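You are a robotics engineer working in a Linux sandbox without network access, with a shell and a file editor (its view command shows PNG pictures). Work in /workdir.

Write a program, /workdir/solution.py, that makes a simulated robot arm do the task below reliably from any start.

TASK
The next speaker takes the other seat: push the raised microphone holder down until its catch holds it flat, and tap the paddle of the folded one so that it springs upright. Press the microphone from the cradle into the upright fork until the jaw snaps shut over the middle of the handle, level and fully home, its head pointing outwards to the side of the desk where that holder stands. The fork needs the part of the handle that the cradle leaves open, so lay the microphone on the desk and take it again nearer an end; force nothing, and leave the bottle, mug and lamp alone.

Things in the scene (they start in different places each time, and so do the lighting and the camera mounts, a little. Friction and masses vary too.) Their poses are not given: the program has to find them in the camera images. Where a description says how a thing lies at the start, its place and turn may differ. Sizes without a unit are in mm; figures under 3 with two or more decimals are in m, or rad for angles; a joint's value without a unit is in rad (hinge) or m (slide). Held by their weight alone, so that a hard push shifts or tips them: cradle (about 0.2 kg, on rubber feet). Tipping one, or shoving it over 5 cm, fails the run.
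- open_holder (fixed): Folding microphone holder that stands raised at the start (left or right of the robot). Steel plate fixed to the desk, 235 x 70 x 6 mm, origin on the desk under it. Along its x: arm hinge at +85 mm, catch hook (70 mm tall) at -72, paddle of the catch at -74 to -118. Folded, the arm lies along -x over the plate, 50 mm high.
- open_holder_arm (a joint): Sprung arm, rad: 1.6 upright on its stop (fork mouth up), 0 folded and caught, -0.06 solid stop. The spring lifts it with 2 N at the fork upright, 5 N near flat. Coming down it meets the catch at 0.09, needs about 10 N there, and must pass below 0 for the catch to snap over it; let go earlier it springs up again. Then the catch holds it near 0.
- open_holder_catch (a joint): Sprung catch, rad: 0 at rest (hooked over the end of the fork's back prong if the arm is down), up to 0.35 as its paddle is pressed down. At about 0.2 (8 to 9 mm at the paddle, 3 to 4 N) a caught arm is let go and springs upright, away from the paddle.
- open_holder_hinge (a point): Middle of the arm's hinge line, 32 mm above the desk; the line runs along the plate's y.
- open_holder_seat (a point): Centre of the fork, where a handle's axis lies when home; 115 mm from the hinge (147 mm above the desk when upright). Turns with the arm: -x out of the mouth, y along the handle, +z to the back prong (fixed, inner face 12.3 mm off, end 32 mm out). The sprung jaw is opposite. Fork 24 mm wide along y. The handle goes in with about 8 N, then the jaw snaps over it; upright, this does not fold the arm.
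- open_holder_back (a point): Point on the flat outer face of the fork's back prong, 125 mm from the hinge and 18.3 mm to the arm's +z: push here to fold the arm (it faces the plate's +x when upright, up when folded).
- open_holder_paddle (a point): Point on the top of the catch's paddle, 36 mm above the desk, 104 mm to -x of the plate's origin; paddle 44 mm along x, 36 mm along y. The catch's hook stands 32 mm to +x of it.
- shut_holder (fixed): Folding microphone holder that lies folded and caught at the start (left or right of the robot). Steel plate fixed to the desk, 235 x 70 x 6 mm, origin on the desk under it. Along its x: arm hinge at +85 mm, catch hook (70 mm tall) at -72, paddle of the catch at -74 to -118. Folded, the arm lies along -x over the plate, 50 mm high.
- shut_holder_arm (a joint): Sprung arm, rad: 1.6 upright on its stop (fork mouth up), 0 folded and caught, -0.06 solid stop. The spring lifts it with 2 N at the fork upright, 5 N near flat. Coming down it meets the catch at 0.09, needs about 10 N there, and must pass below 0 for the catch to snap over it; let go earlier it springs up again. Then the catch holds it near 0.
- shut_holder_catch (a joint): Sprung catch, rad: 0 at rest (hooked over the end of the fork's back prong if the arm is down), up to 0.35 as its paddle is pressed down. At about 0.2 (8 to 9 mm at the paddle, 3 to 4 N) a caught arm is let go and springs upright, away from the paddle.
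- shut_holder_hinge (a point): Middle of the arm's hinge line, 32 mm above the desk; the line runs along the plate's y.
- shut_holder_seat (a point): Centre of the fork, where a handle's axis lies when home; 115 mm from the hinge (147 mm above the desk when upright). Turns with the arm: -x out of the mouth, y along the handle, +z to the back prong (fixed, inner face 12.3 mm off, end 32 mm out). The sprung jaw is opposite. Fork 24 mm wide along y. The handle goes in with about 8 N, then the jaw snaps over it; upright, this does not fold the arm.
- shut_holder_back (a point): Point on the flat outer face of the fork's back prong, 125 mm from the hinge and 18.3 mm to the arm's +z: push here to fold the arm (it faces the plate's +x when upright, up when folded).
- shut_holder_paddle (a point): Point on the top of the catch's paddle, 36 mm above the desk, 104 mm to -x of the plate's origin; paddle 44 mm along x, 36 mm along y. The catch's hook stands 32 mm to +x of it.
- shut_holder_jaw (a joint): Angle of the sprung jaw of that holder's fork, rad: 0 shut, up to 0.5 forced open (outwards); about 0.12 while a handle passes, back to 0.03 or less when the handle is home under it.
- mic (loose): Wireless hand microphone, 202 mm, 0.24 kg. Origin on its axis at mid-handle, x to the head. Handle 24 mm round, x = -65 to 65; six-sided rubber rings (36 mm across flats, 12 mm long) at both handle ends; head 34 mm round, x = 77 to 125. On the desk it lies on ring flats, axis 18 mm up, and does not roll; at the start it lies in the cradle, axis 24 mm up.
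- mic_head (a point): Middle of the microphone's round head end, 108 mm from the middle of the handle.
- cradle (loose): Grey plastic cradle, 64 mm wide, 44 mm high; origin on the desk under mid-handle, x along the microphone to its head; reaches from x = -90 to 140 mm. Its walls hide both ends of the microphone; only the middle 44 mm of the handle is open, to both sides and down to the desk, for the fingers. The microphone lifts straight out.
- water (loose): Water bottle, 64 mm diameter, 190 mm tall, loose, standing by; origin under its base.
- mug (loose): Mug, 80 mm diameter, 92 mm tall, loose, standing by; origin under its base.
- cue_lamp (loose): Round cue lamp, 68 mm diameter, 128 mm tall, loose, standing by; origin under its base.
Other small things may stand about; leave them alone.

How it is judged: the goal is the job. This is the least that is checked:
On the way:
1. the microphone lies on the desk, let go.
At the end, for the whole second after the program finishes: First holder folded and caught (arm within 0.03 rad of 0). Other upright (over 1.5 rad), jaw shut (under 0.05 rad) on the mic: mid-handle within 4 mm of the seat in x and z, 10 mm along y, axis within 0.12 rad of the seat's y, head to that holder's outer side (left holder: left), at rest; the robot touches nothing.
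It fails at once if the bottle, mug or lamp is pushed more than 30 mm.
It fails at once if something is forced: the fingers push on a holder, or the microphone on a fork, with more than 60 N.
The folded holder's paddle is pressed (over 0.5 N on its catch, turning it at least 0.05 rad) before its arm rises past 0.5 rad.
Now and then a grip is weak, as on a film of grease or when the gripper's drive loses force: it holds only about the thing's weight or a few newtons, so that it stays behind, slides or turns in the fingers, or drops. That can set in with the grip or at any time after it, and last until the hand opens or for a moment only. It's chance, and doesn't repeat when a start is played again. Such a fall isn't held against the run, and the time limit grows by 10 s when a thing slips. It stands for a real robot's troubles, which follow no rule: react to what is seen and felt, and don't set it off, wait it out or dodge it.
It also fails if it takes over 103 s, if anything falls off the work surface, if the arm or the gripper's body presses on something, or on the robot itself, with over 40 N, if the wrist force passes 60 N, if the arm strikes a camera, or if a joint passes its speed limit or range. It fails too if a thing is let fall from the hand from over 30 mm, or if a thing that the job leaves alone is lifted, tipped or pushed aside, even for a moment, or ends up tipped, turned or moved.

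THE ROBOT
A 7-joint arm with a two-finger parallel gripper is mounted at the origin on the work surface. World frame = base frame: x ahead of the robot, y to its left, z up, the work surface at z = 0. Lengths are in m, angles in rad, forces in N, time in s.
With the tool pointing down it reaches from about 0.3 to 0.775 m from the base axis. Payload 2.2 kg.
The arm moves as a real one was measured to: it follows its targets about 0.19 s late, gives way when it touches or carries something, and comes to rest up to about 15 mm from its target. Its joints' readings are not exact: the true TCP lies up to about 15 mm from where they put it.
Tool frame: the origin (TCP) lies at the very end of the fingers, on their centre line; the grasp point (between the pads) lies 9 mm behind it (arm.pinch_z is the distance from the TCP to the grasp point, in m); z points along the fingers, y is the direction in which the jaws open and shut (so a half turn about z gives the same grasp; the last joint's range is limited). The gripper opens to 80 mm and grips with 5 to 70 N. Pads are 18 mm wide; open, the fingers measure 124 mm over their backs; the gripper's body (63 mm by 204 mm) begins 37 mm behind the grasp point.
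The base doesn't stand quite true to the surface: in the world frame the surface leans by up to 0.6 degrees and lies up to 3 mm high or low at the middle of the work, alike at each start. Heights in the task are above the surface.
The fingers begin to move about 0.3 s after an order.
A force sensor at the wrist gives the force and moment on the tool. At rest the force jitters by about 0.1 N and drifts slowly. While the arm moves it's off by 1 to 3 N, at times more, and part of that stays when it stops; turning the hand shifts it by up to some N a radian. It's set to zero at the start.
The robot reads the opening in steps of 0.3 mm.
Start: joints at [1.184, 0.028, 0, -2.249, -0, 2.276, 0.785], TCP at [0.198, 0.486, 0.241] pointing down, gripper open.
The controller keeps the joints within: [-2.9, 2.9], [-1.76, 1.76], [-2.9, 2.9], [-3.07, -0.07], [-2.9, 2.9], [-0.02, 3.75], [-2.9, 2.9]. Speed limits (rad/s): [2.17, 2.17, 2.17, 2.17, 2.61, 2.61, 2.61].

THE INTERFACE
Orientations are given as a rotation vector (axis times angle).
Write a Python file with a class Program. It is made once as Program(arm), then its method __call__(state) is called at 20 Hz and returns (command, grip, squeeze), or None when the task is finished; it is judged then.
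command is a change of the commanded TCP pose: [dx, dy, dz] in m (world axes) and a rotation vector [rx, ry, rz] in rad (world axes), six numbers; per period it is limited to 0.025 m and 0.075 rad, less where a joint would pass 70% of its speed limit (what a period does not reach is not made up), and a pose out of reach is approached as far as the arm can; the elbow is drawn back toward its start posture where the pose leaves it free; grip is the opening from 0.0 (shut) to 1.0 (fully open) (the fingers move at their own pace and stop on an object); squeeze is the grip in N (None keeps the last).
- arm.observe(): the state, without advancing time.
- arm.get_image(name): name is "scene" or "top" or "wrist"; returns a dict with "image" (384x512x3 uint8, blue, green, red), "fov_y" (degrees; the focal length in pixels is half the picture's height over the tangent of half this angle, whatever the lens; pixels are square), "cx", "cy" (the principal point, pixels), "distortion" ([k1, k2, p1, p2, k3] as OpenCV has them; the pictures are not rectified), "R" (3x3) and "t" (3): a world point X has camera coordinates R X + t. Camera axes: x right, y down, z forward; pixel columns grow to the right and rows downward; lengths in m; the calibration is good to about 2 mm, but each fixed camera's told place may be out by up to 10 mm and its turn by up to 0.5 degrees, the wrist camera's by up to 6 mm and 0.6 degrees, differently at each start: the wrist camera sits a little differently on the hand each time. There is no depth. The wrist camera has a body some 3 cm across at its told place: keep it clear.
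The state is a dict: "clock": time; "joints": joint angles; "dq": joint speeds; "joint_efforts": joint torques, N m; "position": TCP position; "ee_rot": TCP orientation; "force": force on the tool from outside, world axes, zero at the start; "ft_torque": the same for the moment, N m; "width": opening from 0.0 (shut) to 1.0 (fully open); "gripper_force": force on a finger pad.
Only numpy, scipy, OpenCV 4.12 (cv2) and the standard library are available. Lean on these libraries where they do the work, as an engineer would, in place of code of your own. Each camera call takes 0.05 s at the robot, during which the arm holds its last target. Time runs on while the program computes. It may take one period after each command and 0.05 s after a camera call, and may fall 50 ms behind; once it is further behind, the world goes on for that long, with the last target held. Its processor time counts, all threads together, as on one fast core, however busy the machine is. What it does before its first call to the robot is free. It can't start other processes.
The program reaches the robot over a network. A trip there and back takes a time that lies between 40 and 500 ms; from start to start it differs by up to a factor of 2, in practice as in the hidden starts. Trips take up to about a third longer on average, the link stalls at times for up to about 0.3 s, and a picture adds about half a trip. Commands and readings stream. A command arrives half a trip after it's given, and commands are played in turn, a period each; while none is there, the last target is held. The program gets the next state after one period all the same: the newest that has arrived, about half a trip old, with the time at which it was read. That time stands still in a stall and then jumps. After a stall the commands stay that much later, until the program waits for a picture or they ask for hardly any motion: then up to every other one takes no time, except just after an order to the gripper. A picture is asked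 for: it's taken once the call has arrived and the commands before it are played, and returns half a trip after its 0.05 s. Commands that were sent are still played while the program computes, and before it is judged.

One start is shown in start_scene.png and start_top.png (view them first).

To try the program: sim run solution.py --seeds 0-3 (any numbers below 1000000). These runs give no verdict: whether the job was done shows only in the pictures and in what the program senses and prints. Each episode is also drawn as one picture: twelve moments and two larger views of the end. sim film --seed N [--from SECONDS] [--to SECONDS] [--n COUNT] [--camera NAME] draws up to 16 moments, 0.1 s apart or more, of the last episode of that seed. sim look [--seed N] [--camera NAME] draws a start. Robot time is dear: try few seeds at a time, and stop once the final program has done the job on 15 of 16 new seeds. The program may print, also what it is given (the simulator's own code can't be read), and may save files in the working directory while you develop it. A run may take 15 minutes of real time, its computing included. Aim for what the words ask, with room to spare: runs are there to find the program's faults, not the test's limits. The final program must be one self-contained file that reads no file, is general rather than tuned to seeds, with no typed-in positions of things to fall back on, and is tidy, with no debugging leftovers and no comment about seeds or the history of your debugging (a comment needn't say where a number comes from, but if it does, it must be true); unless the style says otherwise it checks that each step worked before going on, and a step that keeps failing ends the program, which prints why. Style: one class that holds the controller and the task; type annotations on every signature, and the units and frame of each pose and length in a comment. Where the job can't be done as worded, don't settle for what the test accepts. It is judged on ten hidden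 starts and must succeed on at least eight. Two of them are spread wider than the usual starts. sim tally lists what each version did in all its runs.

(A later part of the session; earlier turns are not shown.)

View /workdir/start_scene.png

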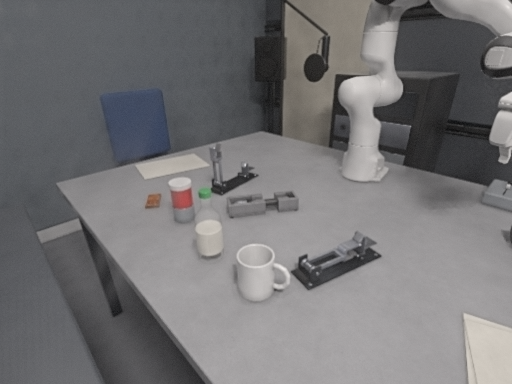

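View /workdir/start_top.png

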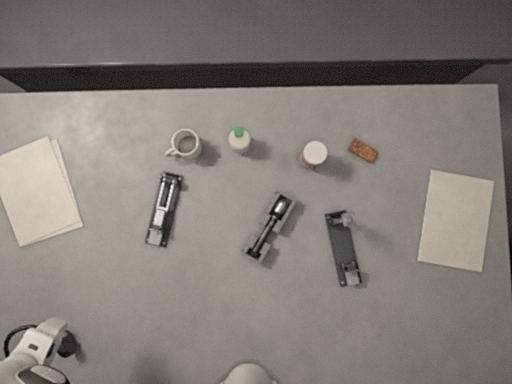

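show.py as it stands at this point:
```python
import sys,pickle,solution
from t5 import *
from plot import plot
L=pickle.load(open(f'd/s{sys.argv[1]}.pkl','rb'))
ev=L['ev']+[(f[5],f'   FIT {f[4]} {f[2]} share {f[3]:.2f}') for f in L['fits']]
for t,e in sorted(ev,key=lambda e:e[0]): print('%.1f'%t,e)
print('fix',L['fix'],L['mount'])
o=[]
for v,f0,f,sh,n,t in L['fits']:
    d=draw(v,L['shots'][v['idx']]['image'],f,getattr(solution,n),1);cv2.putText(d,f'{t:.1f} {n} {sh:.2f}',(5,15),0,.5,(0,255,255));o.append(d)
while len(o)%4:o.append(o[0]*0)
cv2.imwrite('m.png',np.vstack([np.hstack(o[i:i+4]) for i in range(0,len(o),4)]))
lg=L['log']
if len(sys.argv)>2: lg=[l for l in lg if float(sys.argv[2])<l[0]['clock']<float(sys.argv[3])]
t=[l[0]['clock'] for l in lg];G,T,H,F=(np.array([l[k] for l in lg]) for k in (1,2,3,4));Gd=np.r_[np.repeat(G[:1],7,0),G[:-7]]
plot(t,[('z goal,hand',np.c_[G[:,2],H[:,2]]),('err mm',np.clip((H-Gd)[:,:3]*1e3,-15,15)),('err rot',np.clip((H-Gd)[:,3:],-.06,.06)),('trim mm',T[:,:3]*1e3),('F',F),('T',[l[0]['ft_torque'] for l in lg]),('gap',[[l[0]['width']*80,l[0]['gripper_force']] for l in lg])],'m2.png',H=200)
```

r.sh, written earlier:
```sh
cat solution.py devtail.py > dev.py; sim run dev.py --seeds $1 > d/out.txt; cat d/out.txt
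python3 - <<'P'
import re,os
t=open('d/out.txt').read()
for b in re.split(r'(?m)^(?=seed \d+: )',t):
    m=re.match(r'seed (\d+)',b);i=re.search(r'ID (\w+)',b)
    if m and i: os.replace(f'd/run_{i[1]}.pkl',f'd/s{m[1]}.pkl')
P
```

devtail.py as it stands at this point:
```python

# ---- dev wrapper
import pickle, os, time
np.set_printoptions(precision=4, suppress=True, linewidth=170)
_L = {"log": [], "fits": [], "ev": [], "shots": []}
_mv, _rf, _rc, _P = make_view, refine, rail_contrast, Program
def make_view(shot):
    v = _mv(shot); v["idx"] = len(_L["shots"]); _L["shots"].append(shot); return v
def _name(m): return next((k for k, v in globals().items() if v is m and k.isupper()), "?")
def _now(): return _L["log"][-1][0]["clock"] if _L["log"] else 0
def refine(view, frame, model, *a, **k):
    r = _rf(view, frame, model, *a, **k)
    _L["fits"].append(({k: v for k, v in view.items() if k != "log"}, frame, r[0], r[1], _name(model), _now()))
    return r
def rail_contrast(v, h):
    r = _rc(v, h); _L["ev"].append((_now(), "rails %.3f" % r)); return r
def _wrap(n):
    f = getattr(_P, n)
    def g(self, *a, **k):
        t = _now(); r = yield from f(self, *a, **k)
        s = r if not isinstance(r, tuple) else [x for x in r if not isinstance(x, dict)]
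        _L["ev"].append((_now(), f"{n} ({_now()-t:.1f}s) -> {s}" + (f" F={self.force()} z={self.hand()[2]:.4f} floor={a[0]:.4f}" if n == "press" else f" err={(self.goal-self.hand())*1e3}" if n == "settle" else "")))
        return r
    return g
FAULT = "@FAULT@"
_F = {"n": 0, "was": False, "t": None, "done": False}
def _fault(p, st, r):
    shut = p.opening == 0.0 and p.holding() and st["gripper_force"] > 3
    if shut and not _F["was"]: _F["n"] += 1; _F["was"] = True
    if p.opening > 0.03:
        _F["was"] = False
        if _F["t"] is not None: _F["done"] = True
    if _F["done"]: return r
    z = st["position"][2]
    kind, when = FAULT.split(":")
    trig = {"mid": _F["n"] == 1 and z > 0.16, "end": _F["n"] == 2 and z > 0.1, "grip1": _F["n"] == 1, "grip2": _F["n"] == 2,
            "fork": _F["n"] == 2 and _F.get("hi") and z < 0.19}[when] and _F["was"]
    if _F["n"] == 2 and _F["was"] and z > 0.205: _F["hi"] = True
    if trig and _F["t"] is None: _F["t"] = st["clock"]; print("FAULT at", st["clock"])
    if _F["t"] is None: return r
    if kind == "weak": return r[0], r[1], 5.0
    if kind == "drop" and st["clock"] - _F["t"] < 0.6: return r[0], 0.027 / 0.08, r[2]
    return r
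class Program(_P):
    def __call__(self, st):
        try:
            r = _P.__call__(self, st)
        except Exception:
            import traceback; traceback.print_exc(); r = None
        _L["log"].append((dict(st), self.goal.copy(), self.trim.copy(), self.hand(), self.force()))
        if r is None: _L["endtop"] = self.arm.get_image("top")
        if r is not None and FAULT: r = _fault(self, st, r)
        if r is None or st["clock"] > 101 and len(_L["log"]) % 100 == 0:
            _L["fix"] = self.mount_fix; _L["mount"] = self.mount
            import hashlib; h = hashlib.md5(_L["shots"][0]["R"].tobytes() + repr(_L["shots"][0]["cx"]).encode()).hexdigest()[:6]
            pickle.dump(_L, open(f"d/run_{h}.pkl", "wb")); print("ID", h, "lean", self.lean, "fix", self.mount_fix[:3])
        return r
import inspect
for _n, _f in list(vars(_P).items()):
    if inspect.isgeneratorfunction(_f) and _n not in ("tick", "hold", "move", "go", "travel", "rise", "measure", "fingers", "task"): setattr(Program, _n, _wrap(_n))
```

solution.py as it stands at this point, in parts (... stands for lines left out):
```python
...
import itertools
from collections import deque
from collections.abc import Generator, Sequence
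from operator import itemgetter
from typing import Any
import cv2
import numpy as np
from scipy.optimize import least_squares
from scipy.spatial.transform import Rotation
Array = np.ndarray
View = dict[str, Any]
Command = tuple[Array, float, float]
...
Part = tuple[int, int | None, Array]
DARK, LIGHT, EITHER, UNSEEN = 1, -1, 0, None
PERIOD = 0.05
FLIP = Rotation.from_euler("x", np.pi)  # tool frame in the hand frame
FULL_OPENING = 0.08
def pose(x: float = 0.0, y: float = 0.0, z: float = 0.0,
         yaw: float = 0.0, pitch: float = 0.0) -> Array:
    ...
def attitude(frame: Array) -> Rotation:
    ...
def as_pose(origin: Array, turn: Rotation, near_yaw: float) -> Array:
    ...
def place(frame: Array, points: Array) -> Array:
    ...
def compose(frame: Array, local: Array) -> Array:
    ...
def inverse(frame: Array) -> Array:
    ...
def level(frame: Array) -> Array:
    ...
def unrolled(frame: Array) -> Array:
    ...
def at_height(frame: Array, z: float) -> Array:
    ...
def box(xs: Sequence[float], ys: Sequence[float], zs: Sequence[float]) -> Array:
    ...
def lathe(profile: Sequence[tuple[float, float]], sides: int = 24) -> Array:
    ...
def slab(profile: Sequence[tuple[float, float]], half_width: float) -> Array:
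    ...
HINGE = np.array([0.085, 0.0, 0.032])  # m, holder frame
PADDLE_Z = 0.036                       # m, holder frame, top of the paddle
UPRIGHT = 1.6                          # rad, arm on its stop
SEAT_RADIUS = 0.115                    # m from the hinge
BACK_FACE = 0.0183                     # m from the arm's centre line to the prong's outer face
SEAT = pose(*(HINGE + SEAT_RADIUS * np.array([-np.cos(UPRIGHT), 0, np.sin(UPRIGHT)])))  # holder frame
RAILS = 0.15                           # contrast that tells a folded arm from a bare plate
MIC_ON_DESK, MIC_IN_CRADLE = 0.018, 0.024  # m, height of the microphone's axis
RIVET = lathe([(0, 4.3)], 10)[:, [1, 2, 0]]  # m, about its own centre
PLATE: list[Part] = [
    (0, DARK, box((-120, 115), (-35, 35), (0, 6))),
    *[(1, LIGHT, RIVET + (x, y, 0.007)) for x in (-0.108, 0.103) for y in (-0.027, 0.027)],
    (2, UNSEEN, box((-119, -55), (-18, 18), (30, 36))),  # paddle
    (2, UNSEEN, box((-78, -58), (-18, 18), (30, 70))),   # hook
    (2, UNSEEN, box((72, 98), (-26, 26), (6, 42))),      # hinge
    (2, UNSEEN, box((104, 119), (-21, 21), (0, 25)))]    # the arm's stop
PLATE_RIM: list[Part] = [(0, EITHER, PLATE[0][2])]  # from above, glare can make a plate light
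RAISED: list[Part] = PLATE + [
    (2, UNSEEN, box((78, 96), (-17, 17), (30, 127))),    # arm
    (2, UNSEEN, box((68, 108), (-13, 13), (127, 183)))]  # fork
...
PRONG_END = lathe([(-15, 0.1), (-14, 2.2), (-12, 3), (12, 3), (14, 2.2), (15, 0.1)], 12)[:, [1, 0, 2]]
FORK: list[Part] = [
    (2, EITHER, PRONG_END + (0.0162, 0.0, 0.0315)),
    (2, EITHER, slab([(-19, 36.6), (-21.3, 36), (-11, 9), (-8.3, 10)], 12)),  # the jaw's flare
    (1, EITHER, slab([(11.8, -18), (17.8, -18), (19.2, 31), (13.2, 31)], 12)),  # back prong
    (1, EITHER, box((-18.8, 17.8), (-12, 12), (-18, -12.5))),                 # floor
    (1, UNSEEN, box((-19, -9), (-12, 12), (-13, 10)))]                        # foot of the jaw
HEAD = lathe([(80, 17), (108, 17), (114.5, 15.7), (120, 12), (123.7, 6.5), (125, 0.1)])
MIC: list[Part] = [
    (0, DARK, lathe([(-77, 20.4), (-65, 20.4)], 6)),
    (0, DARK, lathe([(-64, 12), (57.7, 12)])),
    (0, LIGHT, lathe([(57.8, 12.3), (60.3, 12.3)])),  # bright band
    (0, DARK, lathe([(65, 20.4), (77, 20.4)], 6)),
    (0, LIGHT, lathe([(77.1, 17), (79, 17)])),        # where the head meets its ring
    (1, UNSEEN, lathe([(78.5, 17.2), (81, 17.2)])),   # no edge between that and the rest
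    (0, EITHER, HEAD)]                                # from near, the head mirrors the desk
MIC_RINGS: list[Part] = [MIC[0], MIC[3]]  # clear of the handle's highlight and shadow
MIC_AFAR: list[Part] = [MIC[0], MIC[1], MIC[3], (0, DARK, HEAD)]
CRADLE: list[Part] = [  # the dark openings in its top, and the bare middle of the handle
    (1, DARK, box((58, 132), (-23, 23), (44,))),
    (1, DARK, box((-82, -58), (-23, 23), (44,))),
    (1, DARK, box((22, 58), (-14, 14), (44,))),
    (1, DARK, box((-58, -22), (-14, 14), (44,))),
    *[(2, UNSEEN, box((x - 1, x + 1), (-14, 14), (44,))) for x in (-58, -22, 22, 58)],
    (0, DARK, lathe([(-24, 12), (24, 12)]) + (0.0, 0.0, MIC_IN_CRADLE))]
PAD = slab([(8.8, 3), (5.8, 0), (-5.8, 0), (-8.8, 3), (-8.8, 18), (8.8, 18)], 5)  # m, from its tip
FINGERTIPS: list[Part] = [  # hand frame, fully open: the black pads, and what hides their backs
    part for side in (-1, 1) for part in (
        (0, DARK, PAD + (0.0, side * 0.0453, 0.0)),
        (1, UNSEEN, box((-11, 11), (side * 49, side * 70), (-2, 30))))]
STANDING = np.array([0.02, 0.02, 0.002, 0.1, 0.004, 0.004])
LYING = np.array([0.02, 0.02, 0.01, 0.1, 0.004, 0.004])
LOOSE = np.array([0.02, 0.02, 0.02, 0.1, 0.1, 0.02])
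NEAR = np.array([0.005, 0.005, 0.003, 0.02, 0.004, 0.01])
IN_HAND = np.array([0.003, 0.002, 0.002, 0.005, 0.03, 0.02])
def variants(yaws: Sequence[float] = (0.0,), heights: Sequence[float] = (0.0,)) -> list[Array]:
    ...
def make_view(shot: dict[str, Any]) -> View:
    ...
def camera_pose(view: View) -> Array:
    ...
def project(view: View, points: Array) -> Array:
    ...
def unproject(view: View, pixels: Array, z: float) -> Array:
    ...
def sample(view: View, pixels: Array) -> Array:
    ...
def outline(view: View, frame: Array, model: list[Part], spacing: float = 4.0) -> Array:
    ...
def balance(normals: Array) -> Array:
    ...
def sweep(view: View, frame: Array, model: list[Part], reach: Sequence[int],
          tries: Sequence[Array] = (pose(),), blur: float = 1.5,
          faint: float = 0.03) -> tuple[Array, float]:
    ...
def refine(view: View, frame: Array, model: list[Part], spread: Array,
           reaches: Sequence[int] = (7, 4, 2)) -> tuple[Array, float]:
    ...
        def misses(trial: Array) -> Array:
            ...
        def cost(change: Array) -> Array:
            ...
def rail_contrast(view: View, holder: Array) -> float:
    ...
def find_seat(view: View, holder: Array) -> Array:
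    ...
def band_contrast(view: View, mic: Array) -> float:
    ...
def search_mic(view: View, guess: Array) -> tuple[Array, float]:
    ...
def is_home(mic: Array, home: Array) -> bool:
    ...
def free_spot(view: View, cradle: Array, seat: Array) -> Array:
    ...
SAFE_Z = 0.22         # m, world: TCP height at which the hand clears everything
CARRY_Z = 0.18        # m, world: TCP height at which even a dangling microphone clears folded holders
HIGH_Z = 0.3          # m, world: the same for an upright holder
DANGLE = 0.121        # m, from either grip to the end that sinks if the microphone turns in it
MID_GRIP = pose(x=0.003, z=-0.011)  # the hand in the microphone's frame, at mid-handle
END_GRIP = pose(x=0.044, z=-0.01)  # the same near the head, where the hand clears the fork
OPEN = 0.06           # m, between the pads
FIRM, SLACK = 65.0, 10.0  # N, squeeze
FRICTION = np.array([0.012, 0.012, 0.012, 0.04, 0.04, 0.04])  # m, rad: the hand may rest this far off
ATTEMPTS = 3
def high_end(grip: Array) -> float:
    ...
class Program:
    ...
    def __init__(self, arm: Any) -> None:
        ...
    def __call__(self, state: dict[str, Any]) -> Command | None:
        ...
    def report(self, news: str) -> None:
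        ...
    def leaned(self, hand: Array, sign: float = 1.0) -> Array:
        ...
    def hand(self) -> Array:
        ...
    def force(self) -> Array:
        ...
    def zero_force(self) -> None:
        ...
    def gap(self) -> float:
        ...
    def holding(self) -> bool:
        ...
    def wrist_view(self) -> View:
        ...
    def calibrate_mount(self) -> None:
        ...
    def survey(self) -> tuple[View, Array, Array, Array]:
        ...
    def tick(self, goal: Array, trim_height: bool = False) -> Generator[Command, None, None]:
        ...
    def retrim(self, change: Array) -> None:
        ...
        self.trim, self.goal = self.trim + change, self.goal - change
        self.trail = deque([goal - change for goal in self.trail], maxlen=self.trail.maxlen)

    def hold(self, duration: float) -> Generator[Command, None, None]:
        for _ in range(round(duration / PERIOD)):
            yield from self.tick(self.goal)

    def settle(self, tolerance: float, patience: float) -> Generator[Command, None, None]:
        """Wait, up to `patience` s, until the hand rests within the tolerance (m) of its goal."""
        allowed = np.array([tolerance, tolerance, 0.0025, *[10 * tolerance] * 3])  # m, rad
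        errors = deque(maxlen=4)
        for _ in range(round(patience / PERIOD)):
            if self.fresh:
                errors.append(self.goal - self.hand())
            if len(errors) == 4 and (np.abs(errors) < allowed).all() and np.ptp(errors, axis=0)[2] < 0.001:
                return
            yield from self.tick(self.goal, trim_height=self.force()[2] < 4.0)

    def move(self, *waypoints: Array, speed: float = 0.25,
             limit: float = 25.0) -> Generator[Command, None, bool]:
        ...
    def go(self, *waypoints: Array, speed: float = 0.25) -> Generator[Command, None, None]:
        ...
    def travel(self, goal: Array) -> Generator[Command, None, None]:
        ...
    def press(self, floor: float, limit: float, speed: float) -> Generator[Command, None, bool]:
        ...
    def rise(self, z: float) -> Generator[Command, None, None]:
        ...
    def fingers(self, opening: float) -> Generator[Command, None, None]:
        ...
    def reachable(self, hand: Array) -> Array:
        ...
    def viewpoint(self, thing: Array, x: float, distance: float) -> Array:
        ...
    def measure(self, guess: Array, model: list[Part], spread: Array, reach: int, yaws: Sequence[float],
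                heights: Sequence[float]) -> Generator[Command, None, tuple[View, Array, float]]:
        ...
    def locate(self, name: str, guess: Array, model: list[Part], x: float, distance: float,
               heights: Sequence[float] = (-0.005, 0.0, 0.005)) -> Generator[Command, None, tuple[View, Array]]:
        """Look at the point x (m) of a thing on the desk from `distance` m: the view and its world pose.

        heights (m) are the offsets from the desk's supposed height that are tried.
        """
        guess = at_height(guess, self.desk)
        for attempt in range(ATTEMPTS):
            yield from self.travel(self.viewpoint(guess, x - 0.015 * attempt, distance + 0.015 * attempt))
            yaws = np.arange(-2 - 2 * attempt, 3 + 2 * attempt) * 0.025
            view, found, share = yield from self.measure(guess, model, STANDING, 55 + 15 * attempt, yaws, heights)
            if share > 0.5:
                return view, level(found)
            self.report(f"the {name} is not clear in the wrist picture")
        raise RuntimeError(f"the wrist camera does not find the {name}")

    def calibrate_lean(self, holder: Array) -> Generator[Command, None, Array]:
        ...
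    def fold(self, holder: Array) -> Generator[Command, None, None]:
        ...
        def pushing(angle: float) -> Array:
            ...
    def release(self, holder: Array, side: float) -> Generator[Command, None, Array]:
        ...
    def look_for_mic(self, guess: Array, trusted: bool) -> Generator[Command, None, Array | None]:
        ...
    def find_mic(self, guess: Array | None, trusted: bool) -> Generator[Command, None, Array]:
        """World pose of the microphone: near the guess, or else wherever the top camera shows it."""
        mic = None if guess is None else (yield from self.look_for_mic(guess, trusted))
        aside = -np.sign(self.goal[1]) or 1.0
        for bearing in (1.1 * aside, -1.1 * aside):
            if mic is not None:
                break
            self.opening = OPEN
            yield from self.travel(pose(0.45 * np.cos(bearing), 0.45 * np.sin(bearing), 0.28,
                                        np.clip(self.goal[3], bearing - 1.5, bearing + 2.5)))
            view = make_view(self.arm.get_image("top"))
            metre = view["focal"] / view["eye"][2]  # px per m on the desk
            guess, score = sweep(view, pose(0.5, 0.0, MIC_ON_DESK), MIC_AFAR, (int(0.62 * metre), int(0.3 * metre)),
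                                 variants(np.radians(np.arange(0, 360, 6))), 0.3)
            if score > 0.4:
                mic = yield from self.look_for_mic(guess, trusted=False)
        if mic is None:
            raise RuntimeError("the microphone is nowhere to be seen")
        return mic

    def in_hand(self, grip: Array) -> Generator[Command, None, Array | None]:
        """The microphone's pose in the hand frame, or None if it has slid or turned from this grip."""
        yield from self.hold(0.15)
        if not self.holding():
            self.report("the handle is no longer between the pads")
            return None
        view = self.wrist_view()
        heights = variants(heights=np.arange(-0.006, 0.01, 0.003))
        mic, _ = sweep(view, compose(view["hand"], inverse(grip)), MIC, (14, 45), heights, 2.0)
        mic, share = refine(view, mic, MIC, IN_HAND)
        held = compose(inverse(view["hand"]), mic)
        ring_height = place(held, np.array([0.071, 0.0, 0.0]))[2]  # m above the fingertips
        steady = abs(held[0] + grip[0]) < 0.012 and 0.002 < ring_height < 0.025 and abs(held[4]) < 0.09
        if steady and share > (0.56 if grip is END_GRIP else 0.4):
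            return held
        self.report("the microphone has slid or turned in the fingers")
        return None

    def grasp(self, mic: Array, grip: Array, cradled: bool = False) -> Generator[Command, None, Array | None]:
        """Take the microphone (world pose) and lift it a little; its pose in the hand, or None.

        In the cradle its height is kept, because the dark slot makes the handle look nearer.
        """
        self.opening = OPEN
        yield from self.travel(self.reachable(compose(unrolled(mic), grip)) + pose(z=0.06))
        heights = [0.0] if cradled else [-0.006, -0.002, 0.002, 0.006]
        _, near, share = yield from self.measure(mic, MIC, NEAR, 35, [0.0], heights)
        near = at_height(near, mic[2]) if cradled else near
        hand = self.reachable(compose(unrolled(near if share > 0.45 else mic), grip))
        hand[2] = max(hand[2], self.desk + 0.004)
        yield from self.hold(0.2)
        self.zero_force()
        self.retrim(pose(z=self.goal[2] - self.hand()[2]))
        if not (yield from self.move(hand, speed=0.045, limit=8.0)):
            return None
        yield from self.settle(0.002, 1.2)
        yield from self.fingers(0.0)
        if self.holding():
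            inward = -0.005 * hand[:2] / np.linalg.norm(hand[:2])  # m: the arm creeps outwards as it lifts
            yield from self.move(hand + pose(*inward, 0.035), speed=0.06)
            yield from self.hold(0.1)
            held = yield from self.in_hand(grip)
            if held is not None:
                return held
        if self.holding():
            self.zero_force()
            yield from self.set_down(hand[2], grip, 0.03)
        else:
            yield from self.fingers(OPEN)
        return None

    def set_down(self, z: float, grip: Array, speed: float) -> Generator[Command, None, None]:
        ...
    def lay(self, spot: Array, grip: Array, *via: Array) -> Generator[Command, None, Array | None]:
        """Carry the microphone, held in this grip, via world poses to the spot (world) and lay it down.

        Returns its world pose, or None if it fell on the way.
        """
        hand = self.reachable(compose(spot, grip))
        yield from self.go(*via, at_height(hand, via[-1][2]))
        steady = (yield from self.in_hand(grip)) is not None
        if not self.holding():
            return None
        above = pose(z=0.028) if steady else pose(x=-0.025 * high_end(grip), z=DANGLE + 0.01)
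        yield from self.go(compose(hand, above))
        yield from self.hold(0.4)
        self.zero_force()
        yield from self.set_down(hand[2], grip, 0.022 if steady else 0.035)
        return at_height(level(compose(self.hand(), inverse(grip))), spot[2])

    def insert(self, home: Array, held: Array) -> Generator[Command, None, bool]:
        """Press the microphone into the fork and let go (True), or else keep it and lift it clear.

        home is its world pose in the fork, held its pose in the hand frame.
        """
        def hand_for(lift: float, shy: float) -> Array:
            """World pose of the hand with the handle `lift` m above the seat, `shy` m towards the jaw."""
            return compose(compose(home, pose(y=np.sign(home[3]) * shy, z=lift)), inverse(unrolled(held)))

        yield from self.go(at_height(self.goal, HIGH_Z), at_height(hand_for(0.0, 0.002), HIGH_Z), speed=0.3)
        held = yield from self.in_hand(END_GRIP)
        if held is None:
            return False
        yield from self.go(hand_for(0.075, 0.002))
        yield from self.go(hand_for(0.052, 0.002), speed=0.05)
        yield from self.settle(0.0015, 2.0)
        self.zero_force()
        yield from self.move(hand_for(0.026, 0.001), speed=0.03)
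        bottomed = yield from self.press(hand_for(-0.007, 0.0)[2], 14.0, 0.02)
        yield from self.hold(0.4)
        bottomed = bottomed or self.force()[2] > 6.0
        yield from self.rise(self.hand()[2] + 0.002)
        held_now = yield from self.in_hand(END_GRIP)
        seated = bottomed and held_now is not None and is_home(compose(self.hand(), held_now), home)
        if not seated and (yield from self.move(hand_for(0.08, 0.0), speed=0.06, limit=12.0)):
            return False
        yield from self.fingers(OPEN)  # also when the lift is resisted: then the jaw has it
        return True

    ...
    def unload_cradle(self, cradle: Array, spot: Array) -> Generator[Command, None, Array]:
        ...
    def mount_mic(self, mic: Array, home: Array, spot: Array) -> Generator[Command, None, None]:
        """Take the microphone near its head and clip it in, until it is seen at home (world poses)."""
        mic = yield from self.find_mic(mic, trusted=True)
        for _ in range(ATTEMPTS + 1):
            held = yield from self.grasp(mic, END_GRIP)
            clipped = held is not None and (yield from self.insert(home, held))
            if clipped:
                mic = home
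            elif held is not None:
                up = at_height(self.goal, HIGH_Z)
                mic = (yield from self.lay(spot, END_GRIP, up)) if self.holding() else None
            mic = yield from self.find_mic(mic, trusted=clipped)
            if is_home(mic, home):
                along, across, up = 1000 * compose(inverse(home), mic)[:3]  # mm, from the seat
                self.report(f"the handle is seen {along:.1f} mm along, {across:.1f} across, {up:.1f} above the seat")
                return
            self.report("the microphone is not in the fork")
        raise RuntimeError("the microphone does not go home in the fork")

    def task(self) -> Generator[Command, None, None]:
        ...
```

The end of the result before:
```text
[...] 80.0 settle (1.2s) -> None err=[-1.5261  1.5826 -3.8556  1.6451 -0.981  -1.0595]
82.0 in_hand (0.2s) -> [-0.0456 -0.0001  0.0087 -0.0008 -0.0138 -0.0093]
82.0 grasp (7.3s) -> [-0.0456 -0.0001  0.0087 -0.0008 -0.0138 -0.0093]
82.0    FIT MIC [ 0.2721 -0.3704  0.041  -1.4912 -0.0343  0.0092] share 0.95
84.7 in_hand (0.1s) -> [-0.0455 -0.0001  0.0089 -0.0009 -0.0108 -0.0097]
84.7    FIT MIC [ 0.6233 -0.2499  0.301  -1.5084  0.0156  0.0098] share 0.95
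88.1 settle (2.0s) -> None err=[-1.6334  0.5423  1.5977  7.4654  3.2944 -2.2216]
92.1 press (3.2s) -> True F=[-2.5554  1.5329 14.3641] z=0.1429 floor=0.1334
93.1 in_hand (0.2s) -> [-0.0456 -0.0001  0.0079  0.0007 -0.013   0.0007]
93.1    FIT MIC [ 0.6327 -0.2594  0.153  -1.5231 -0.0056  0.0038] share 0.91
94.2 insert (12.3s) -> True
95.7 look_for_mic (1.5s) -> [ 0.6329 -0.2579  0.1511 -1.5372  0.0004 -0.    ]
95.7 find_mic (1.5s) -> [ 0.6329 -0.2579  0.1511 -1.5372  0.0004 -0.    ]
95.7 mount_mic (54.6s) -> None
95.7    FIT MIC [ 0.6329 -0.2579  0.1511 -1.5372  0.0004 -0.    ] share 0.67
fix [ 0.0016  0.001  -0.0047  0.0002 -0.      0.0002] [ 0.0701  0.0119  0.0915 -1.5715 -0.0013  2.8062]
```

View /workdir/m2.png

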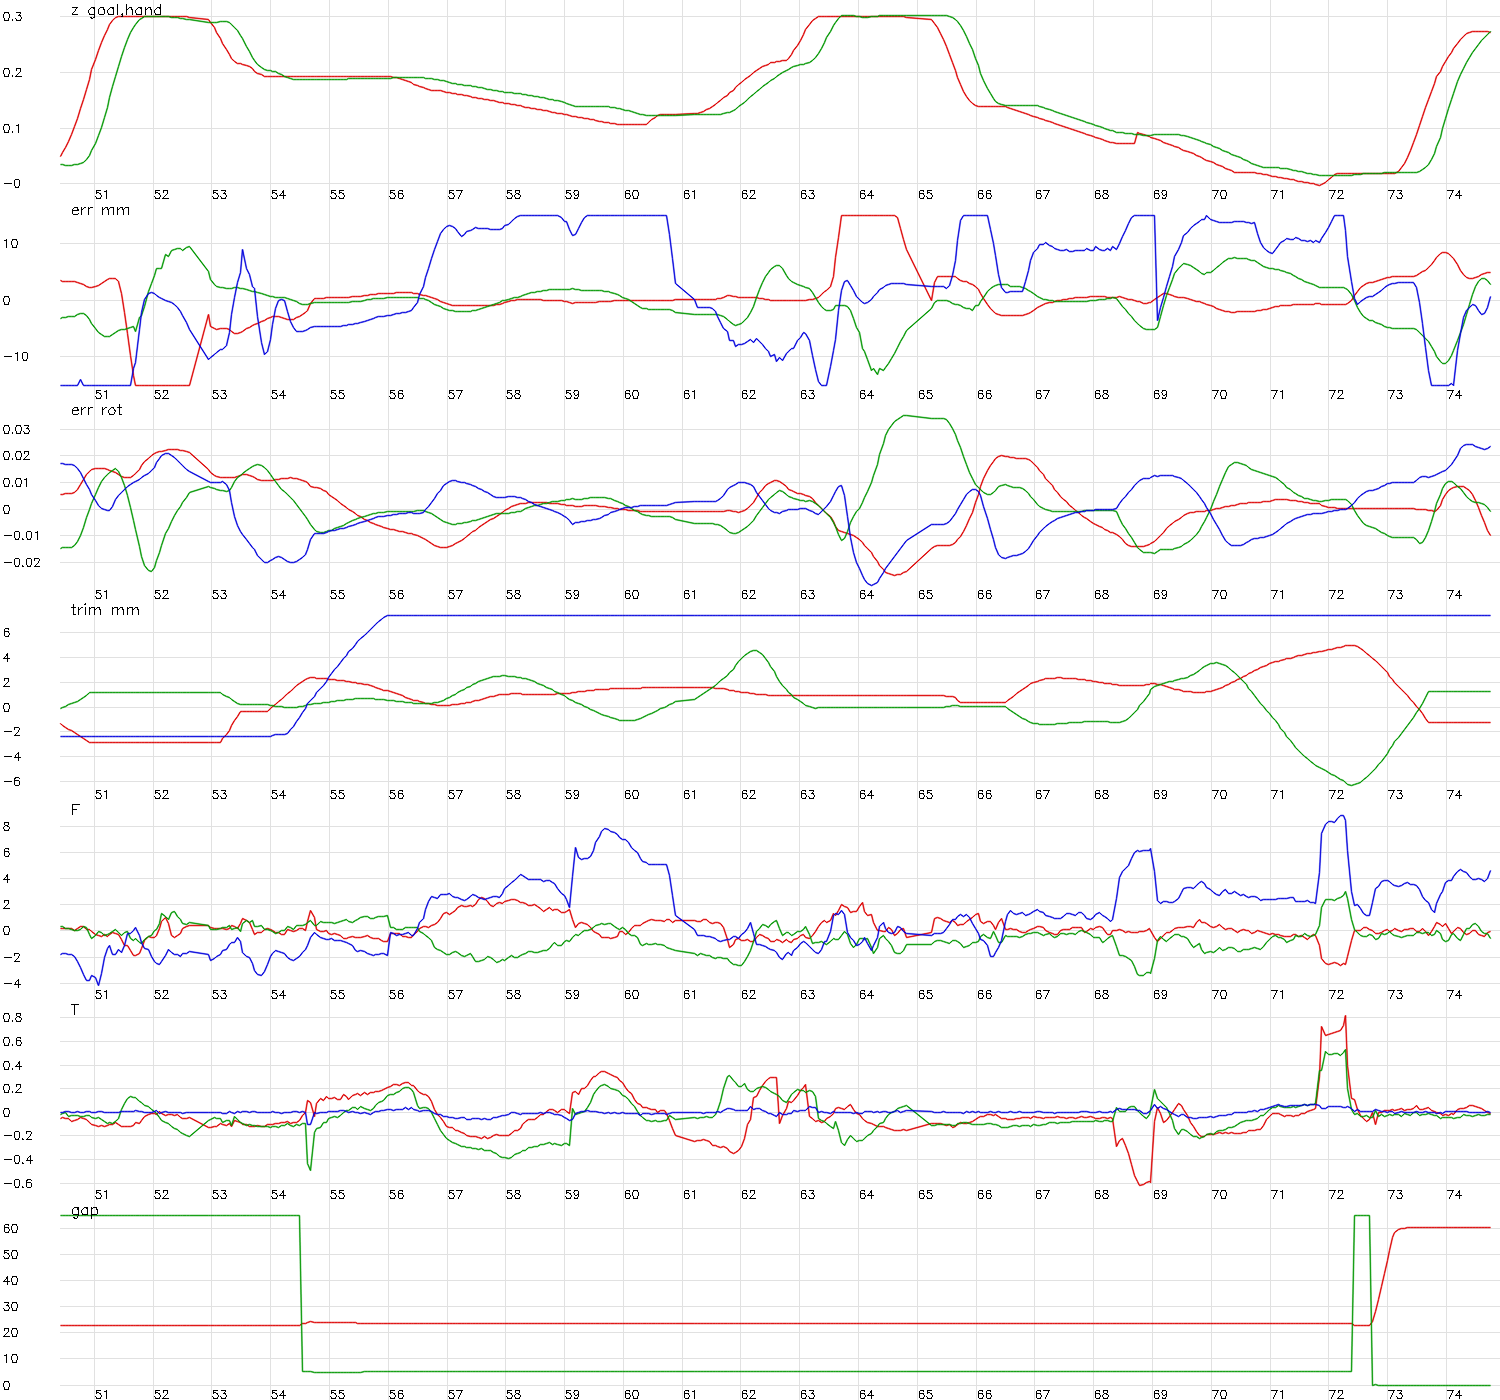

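```bash
cd /workdir && python3 - <<'P'
s=open('solution.py').read()
def rep(a,b):
    global s
    assert s.count(a)==1,(a,s.count(a))
    s=s.replace(a,b)
rep('''    def settle(self, tolerance: float, patience: float) -> Generator[Command, None, None]:
        """Wait, up to `patience` s, until the hand rests within the tolerance (m) of its goal."""
        allowed = np.array([tolerance, tolerance, 0.0025, *[10 * tolerance] * 3])  # m, rad
''','''    def settle(self, tolerance: float, patience: float, height: bool = True) -> Generator[Command, None, None]:
        """Wait, up to `patience` s, until the hand rests within the tolerance (m) of its goal.

        Without `height`, the hand may rest higher or lower.
        """
        allowed = np.array([tolerance, tolerance, 0.0025 if height else np.inf, *[10 * tolerance] * 3])
''')
rep("trim_height=self.force()[2] < 4.0","trim_height=height and self.force()[2] < 4.0")
rep('''        yield from self.go(hand_for(0.052, 0.002), speed=0.05)
        yield from self.settle(0.0015, 2.0)
''','''        self.retrim(pose(z=-self.trim[2]))
        yield from self.go(hand_for(0.054, 0.002), speed=0.05)
        yield from self.settle(0.0015, 2.0, height=False)
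''')
rep("self.retrim(pose(z=self.goal[2] - self.hand()[2]))","self.retrim(pose(z=self.goal[2] - self.hand()[2] - 0.002))  # friction stops a descent short")
rep("else 0.4):","else 0.33):")
rep('''        yield from self.go(compose(hand, above))
''','''        yield from self.move(compose(hand, above), limit=12.0)
''')
rep('''            view, found, share = yield from self.measure(guess, model, STANDING, 55 + 15 * attempt, yaws, heights)
''','''            reach = 55 + 15 * attempt  # px
            view, found, share = yield from self.measure(guess, model, STANDING, reach, yaws, heights)
''')
rep('''            guess, score = sweep(view, pose(0.5, 0.0, MIC_ON_DESK), MIC_AFAR, (int(0.62 * metre), int(0.3 * metre)),
                                 variants(np.radians(np.arange(0, 360, 6))), 0.3)
''','''            reach, turns = (int(0.62 * metre), int(0.3 * metre)), variants(np.radians(np.arange(0, 360, 6)))
            guess, score = sweep(view, pose(0.5, 0.0, MIC_ON_DESK), MIC_AFAR, reach, turns, 0.3)
''')
rep('''                along, across, up = 1000 * compose(inverse(home), mic)[:3]  # mm, from the seat
                self.report(f"the handle is seen {along:.1f} mm along, {across:.1f} across, {up:.1f} above the seat")
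''','''                offset = np.round(1000 * compose(inverse(home), mic)[:3], 1)  # mm, microphone frame
                self.report(f"mid-handle is seen {offset} mm (along, across, up) from the seat")
''')
open('solution.py','w').write(s)
t=open('devtail.py').read()
t=t.replace('''    if kind == "weak"''','''    _F.setdefault("z0", z)
    if kind == "stay" and z < _F["z0"] + 0.03: return r[0], 0.0255 / 0.08, r[2]
    if kind == "weak"''')
open('devtail.py','w').write(t)
P
bash r.sh 28 stay:grip1; python3 show.py 28 | grep -v "FIT \(RAISED\|PLATE\)"
```

View /workdir/m.png

```text
seed 28: ran (69.14 s, 2.06 s of it while the program computed)
  peaks (forces smoothed over 0.04 s; joint_speed as a share of its limit): {'wrist_N': 25.67, 'joint_speed': 0.54}
  printed:
    FAULT at 21.1083
    25.6 s: the handle is no longer between the pads
    25.6 s: the microphone did not reach its place on the desk
    44.3 s: the microphone did not reach its place on the desk
    53.5 s: the microphone did not reach its place on the desk
    61.8 s: the microphone has slid or turned in the fingers
    65.2 s: the microphone did not reach its place on the desk
    66.8 s: stopped, because the microphone does not come out of the cradle
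    ID e2175c lean [0.0451 0.0192 0.    ] fix [ 0.0014  0.0024 -0.0024]
seed 28 drawn, picture: /workdir/pics/film_23_28.png
1 run
0.0 rails 0.358
0.0 rails 0.017
0.0    FIT FINGERTIPS [ 0.1971  0.4885  0.2396  1.1802 -0.0019 -0.0016] share 0.85
2.3 locate (2.3s) -> [array([0.4764, 0.3995, 0.0003, 0.1895, 0.    , 0.    ])]
4.2 locate (1.9s) -> [array([ 0.4714,  0.4023, -0.0004,  0.1942,  0.    ,  0.    ])]
4.2 calibrate_lean (4.2s) -> [0.4606 0.4083 0.0017 0.1948 0.     0.    ]
11.4 press (2.2s) -> True F=[-0.6529 -7.731  17.0239] z=0.0470 floor=0.0326
13.5 rails 0.383
13.5 fold (9.4s) -> None
15.4 locate (1.9s) -> [array([ 0.5091,  0.1251, -0.0051, -0.0422,  0.    ,  0.    ])]
15.4    FIT CRADLE [ 0.5091  0.1251 -0.0051 -0.0422  0.0001  0.    ] share 0.80
15.4    FIT CRADLE [ 0.5091  0.1253 -0.0006 -0.0406  0.0005 -0.    ] share 0.79
15.4    FIT CRADLE [ 0.5091  0.1255  0.0037 -0.0392  0.0007  0.    ] share 0.79
17.5    FIT MIC [ 0.512   0.127   0.022  -0.0315 -0.0007  0.0008] share 0.76
20.0 settle (0.5s) -> None err=[-1.7315 -0.1071 -0.2761  0.4849 -2.0809 -0.1541]
22.0 in_hand (0.1s) -> [-0.0055 -0.0008  0.0164 -0.0032 -0.0178 -0.019 ]
22.0 grasp (6.6s) -> [-0.0055 -0.0008  0.0164 -0.0032 -0.0178 -0.019 ]
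22.0    FIT MIC [ 0.5125  0.1273  0.0507 -0.0374 -0.0448 -0.0011] share 0.49
25.5 in_hand (0.2s) -> None
25.5 lay (3.5s) -> None
34.4 look_for_mic (5.3s) -> [ 0.5055  0.1321  0.0475  6.2467 -0.2474  0.0001]
34.4 find_mic (8.8s) -> [ 0.5055  0.1321  0.0475  6.2467 -0.2474  0.0001]
34.4    FIT MIC [0.4868 0.1487 0.0193 3.1916 0.0001 0.    ] share 0.42
34.4    FIT MIC [ 0.5055  0.1321  0.0475  6.2467 -0.2474  0.0001] share 0.71
39.3    FIT MIC [ 0.5101  0.1289  0.0453  6.2537 -0.2476  0.0007] share 0.64
39.3    FIT MIC [ 0.5101  0.1289  0.0458  6.2537 -0.2471  0.0008] share 0.62
39.3    FIT MIC [ 0.51    0.1289  0.0466  6.2538 -0.2474  0.0003] share 0.65
39.3    FIT MIC [ 0.5095  0.129   0.0498  6.2497 -0.2497 -0.0004] share 0.59
42.0 settle (0.6s) -> None err=[ 0.5162 -0.8668 -1.0926  8.1024 -1.1491 -4.0335]
44.2 grasp (9.9s) -> None
45.9 look_for_mic (1.6s) -> [0.5126 0.1268 0.069  6.2485 0.3372 0.0002]
45.9 find_mic (1.6s) -> [0.5126 0.1268 0.069  6.2485 0.3372 0.0002]
45.9    FIT MIC [ 0.5187  0.1261  0.0497  6.2696 -0.2472  0.0001] share 0.61
45.9    FIT MIC [0.5126 0.1268 0.069  6.2485 0.3372 0.0002] share 0.75
47.9    FIT MIC [ 0.5132  0.1247  0.0565  6.2562  0.3374 -0.0006] share 0.59
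47.9    FIT MIC [ 0.5129  0.1247  0.059   6.2568  0.3375 -0.0007] share 0.53
47.9    FIT MIC [0.5203 0.1236 0.068  6.2252 0.3373 0.    ] share 0.48
47.9    FIT MIC [0.521  0.1242 0.0744 6.2532 0.3369 0.0001] share 0.55
50.8 settle (0.6s) -> None err=[ 0.9073 -0.2266 -2.3948  0.0776 -1.3676 -2.972 ]
53.5 grasp (7.6s) -> None
55.1 look_for_mic (1.7s) -> [ 0.5075  0.1268  0.0284  6.2387 -0.0001 -0.    ]
55.1 find_mic (1.7s) -> [ 0.5075  0.1268  0.0284  6.2387 -0.0001 -0.    ]
55.1    FIT MIC [0.5131 0.1257 0.0672 6.246  0.3372 0.0002] share 0.73
55.1    FIT MIC [ 0.5075  0.1268  0.0284  6.2387 -0.0001 -0.    ] share 0.75
57.3    FIT MIC [ 0.5115  0.127   0.0218  6.2482  0.0012 -0.0002] share 0.71
59.8 settle (0.5s) -> None err=[-1.4158  1.4066 -1.1979  6.0814  1.4774 11.2875]
61.8 in_hand (0.1s) -> None
61.8    FIT MIC [ 0.5072  0.1261  0.0348 -0.0323 -0.0411  0.0214] share 0.29
63.8 press (2.1s) -> True F=[-2.0093  0.0351  6.2712] z=0.0093 floor=-0.0071
65.1 set_down (3.4s) -> None
65.1 grasp (10.0s) -> None
66.8 look_for_mic (1.7s) -> [ 0.505   0.1255  0.0501  6.2537  0.1274 -0.0002]
66.8 find_mic (1.7s) -> [ 0.505   0.1255  0.0501  6.2537  0.1274 -0.0002]
66.8    FIT MIC [ 0.5034  0.1249  0.0298  6.2639  0.     -0.    ] share 0.67
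66.8    FIT MIC [ 0.505   0.1255  0.0501  6.2537  0.1274 -0.0002] share 0.74
fix [ 0.0014  0.0024 -0.0024 -0.0025 -0.0002 -0.0015] [ 0.0701  0.0119  0.0915 -1.5715 -0.0013  2.8062]
```

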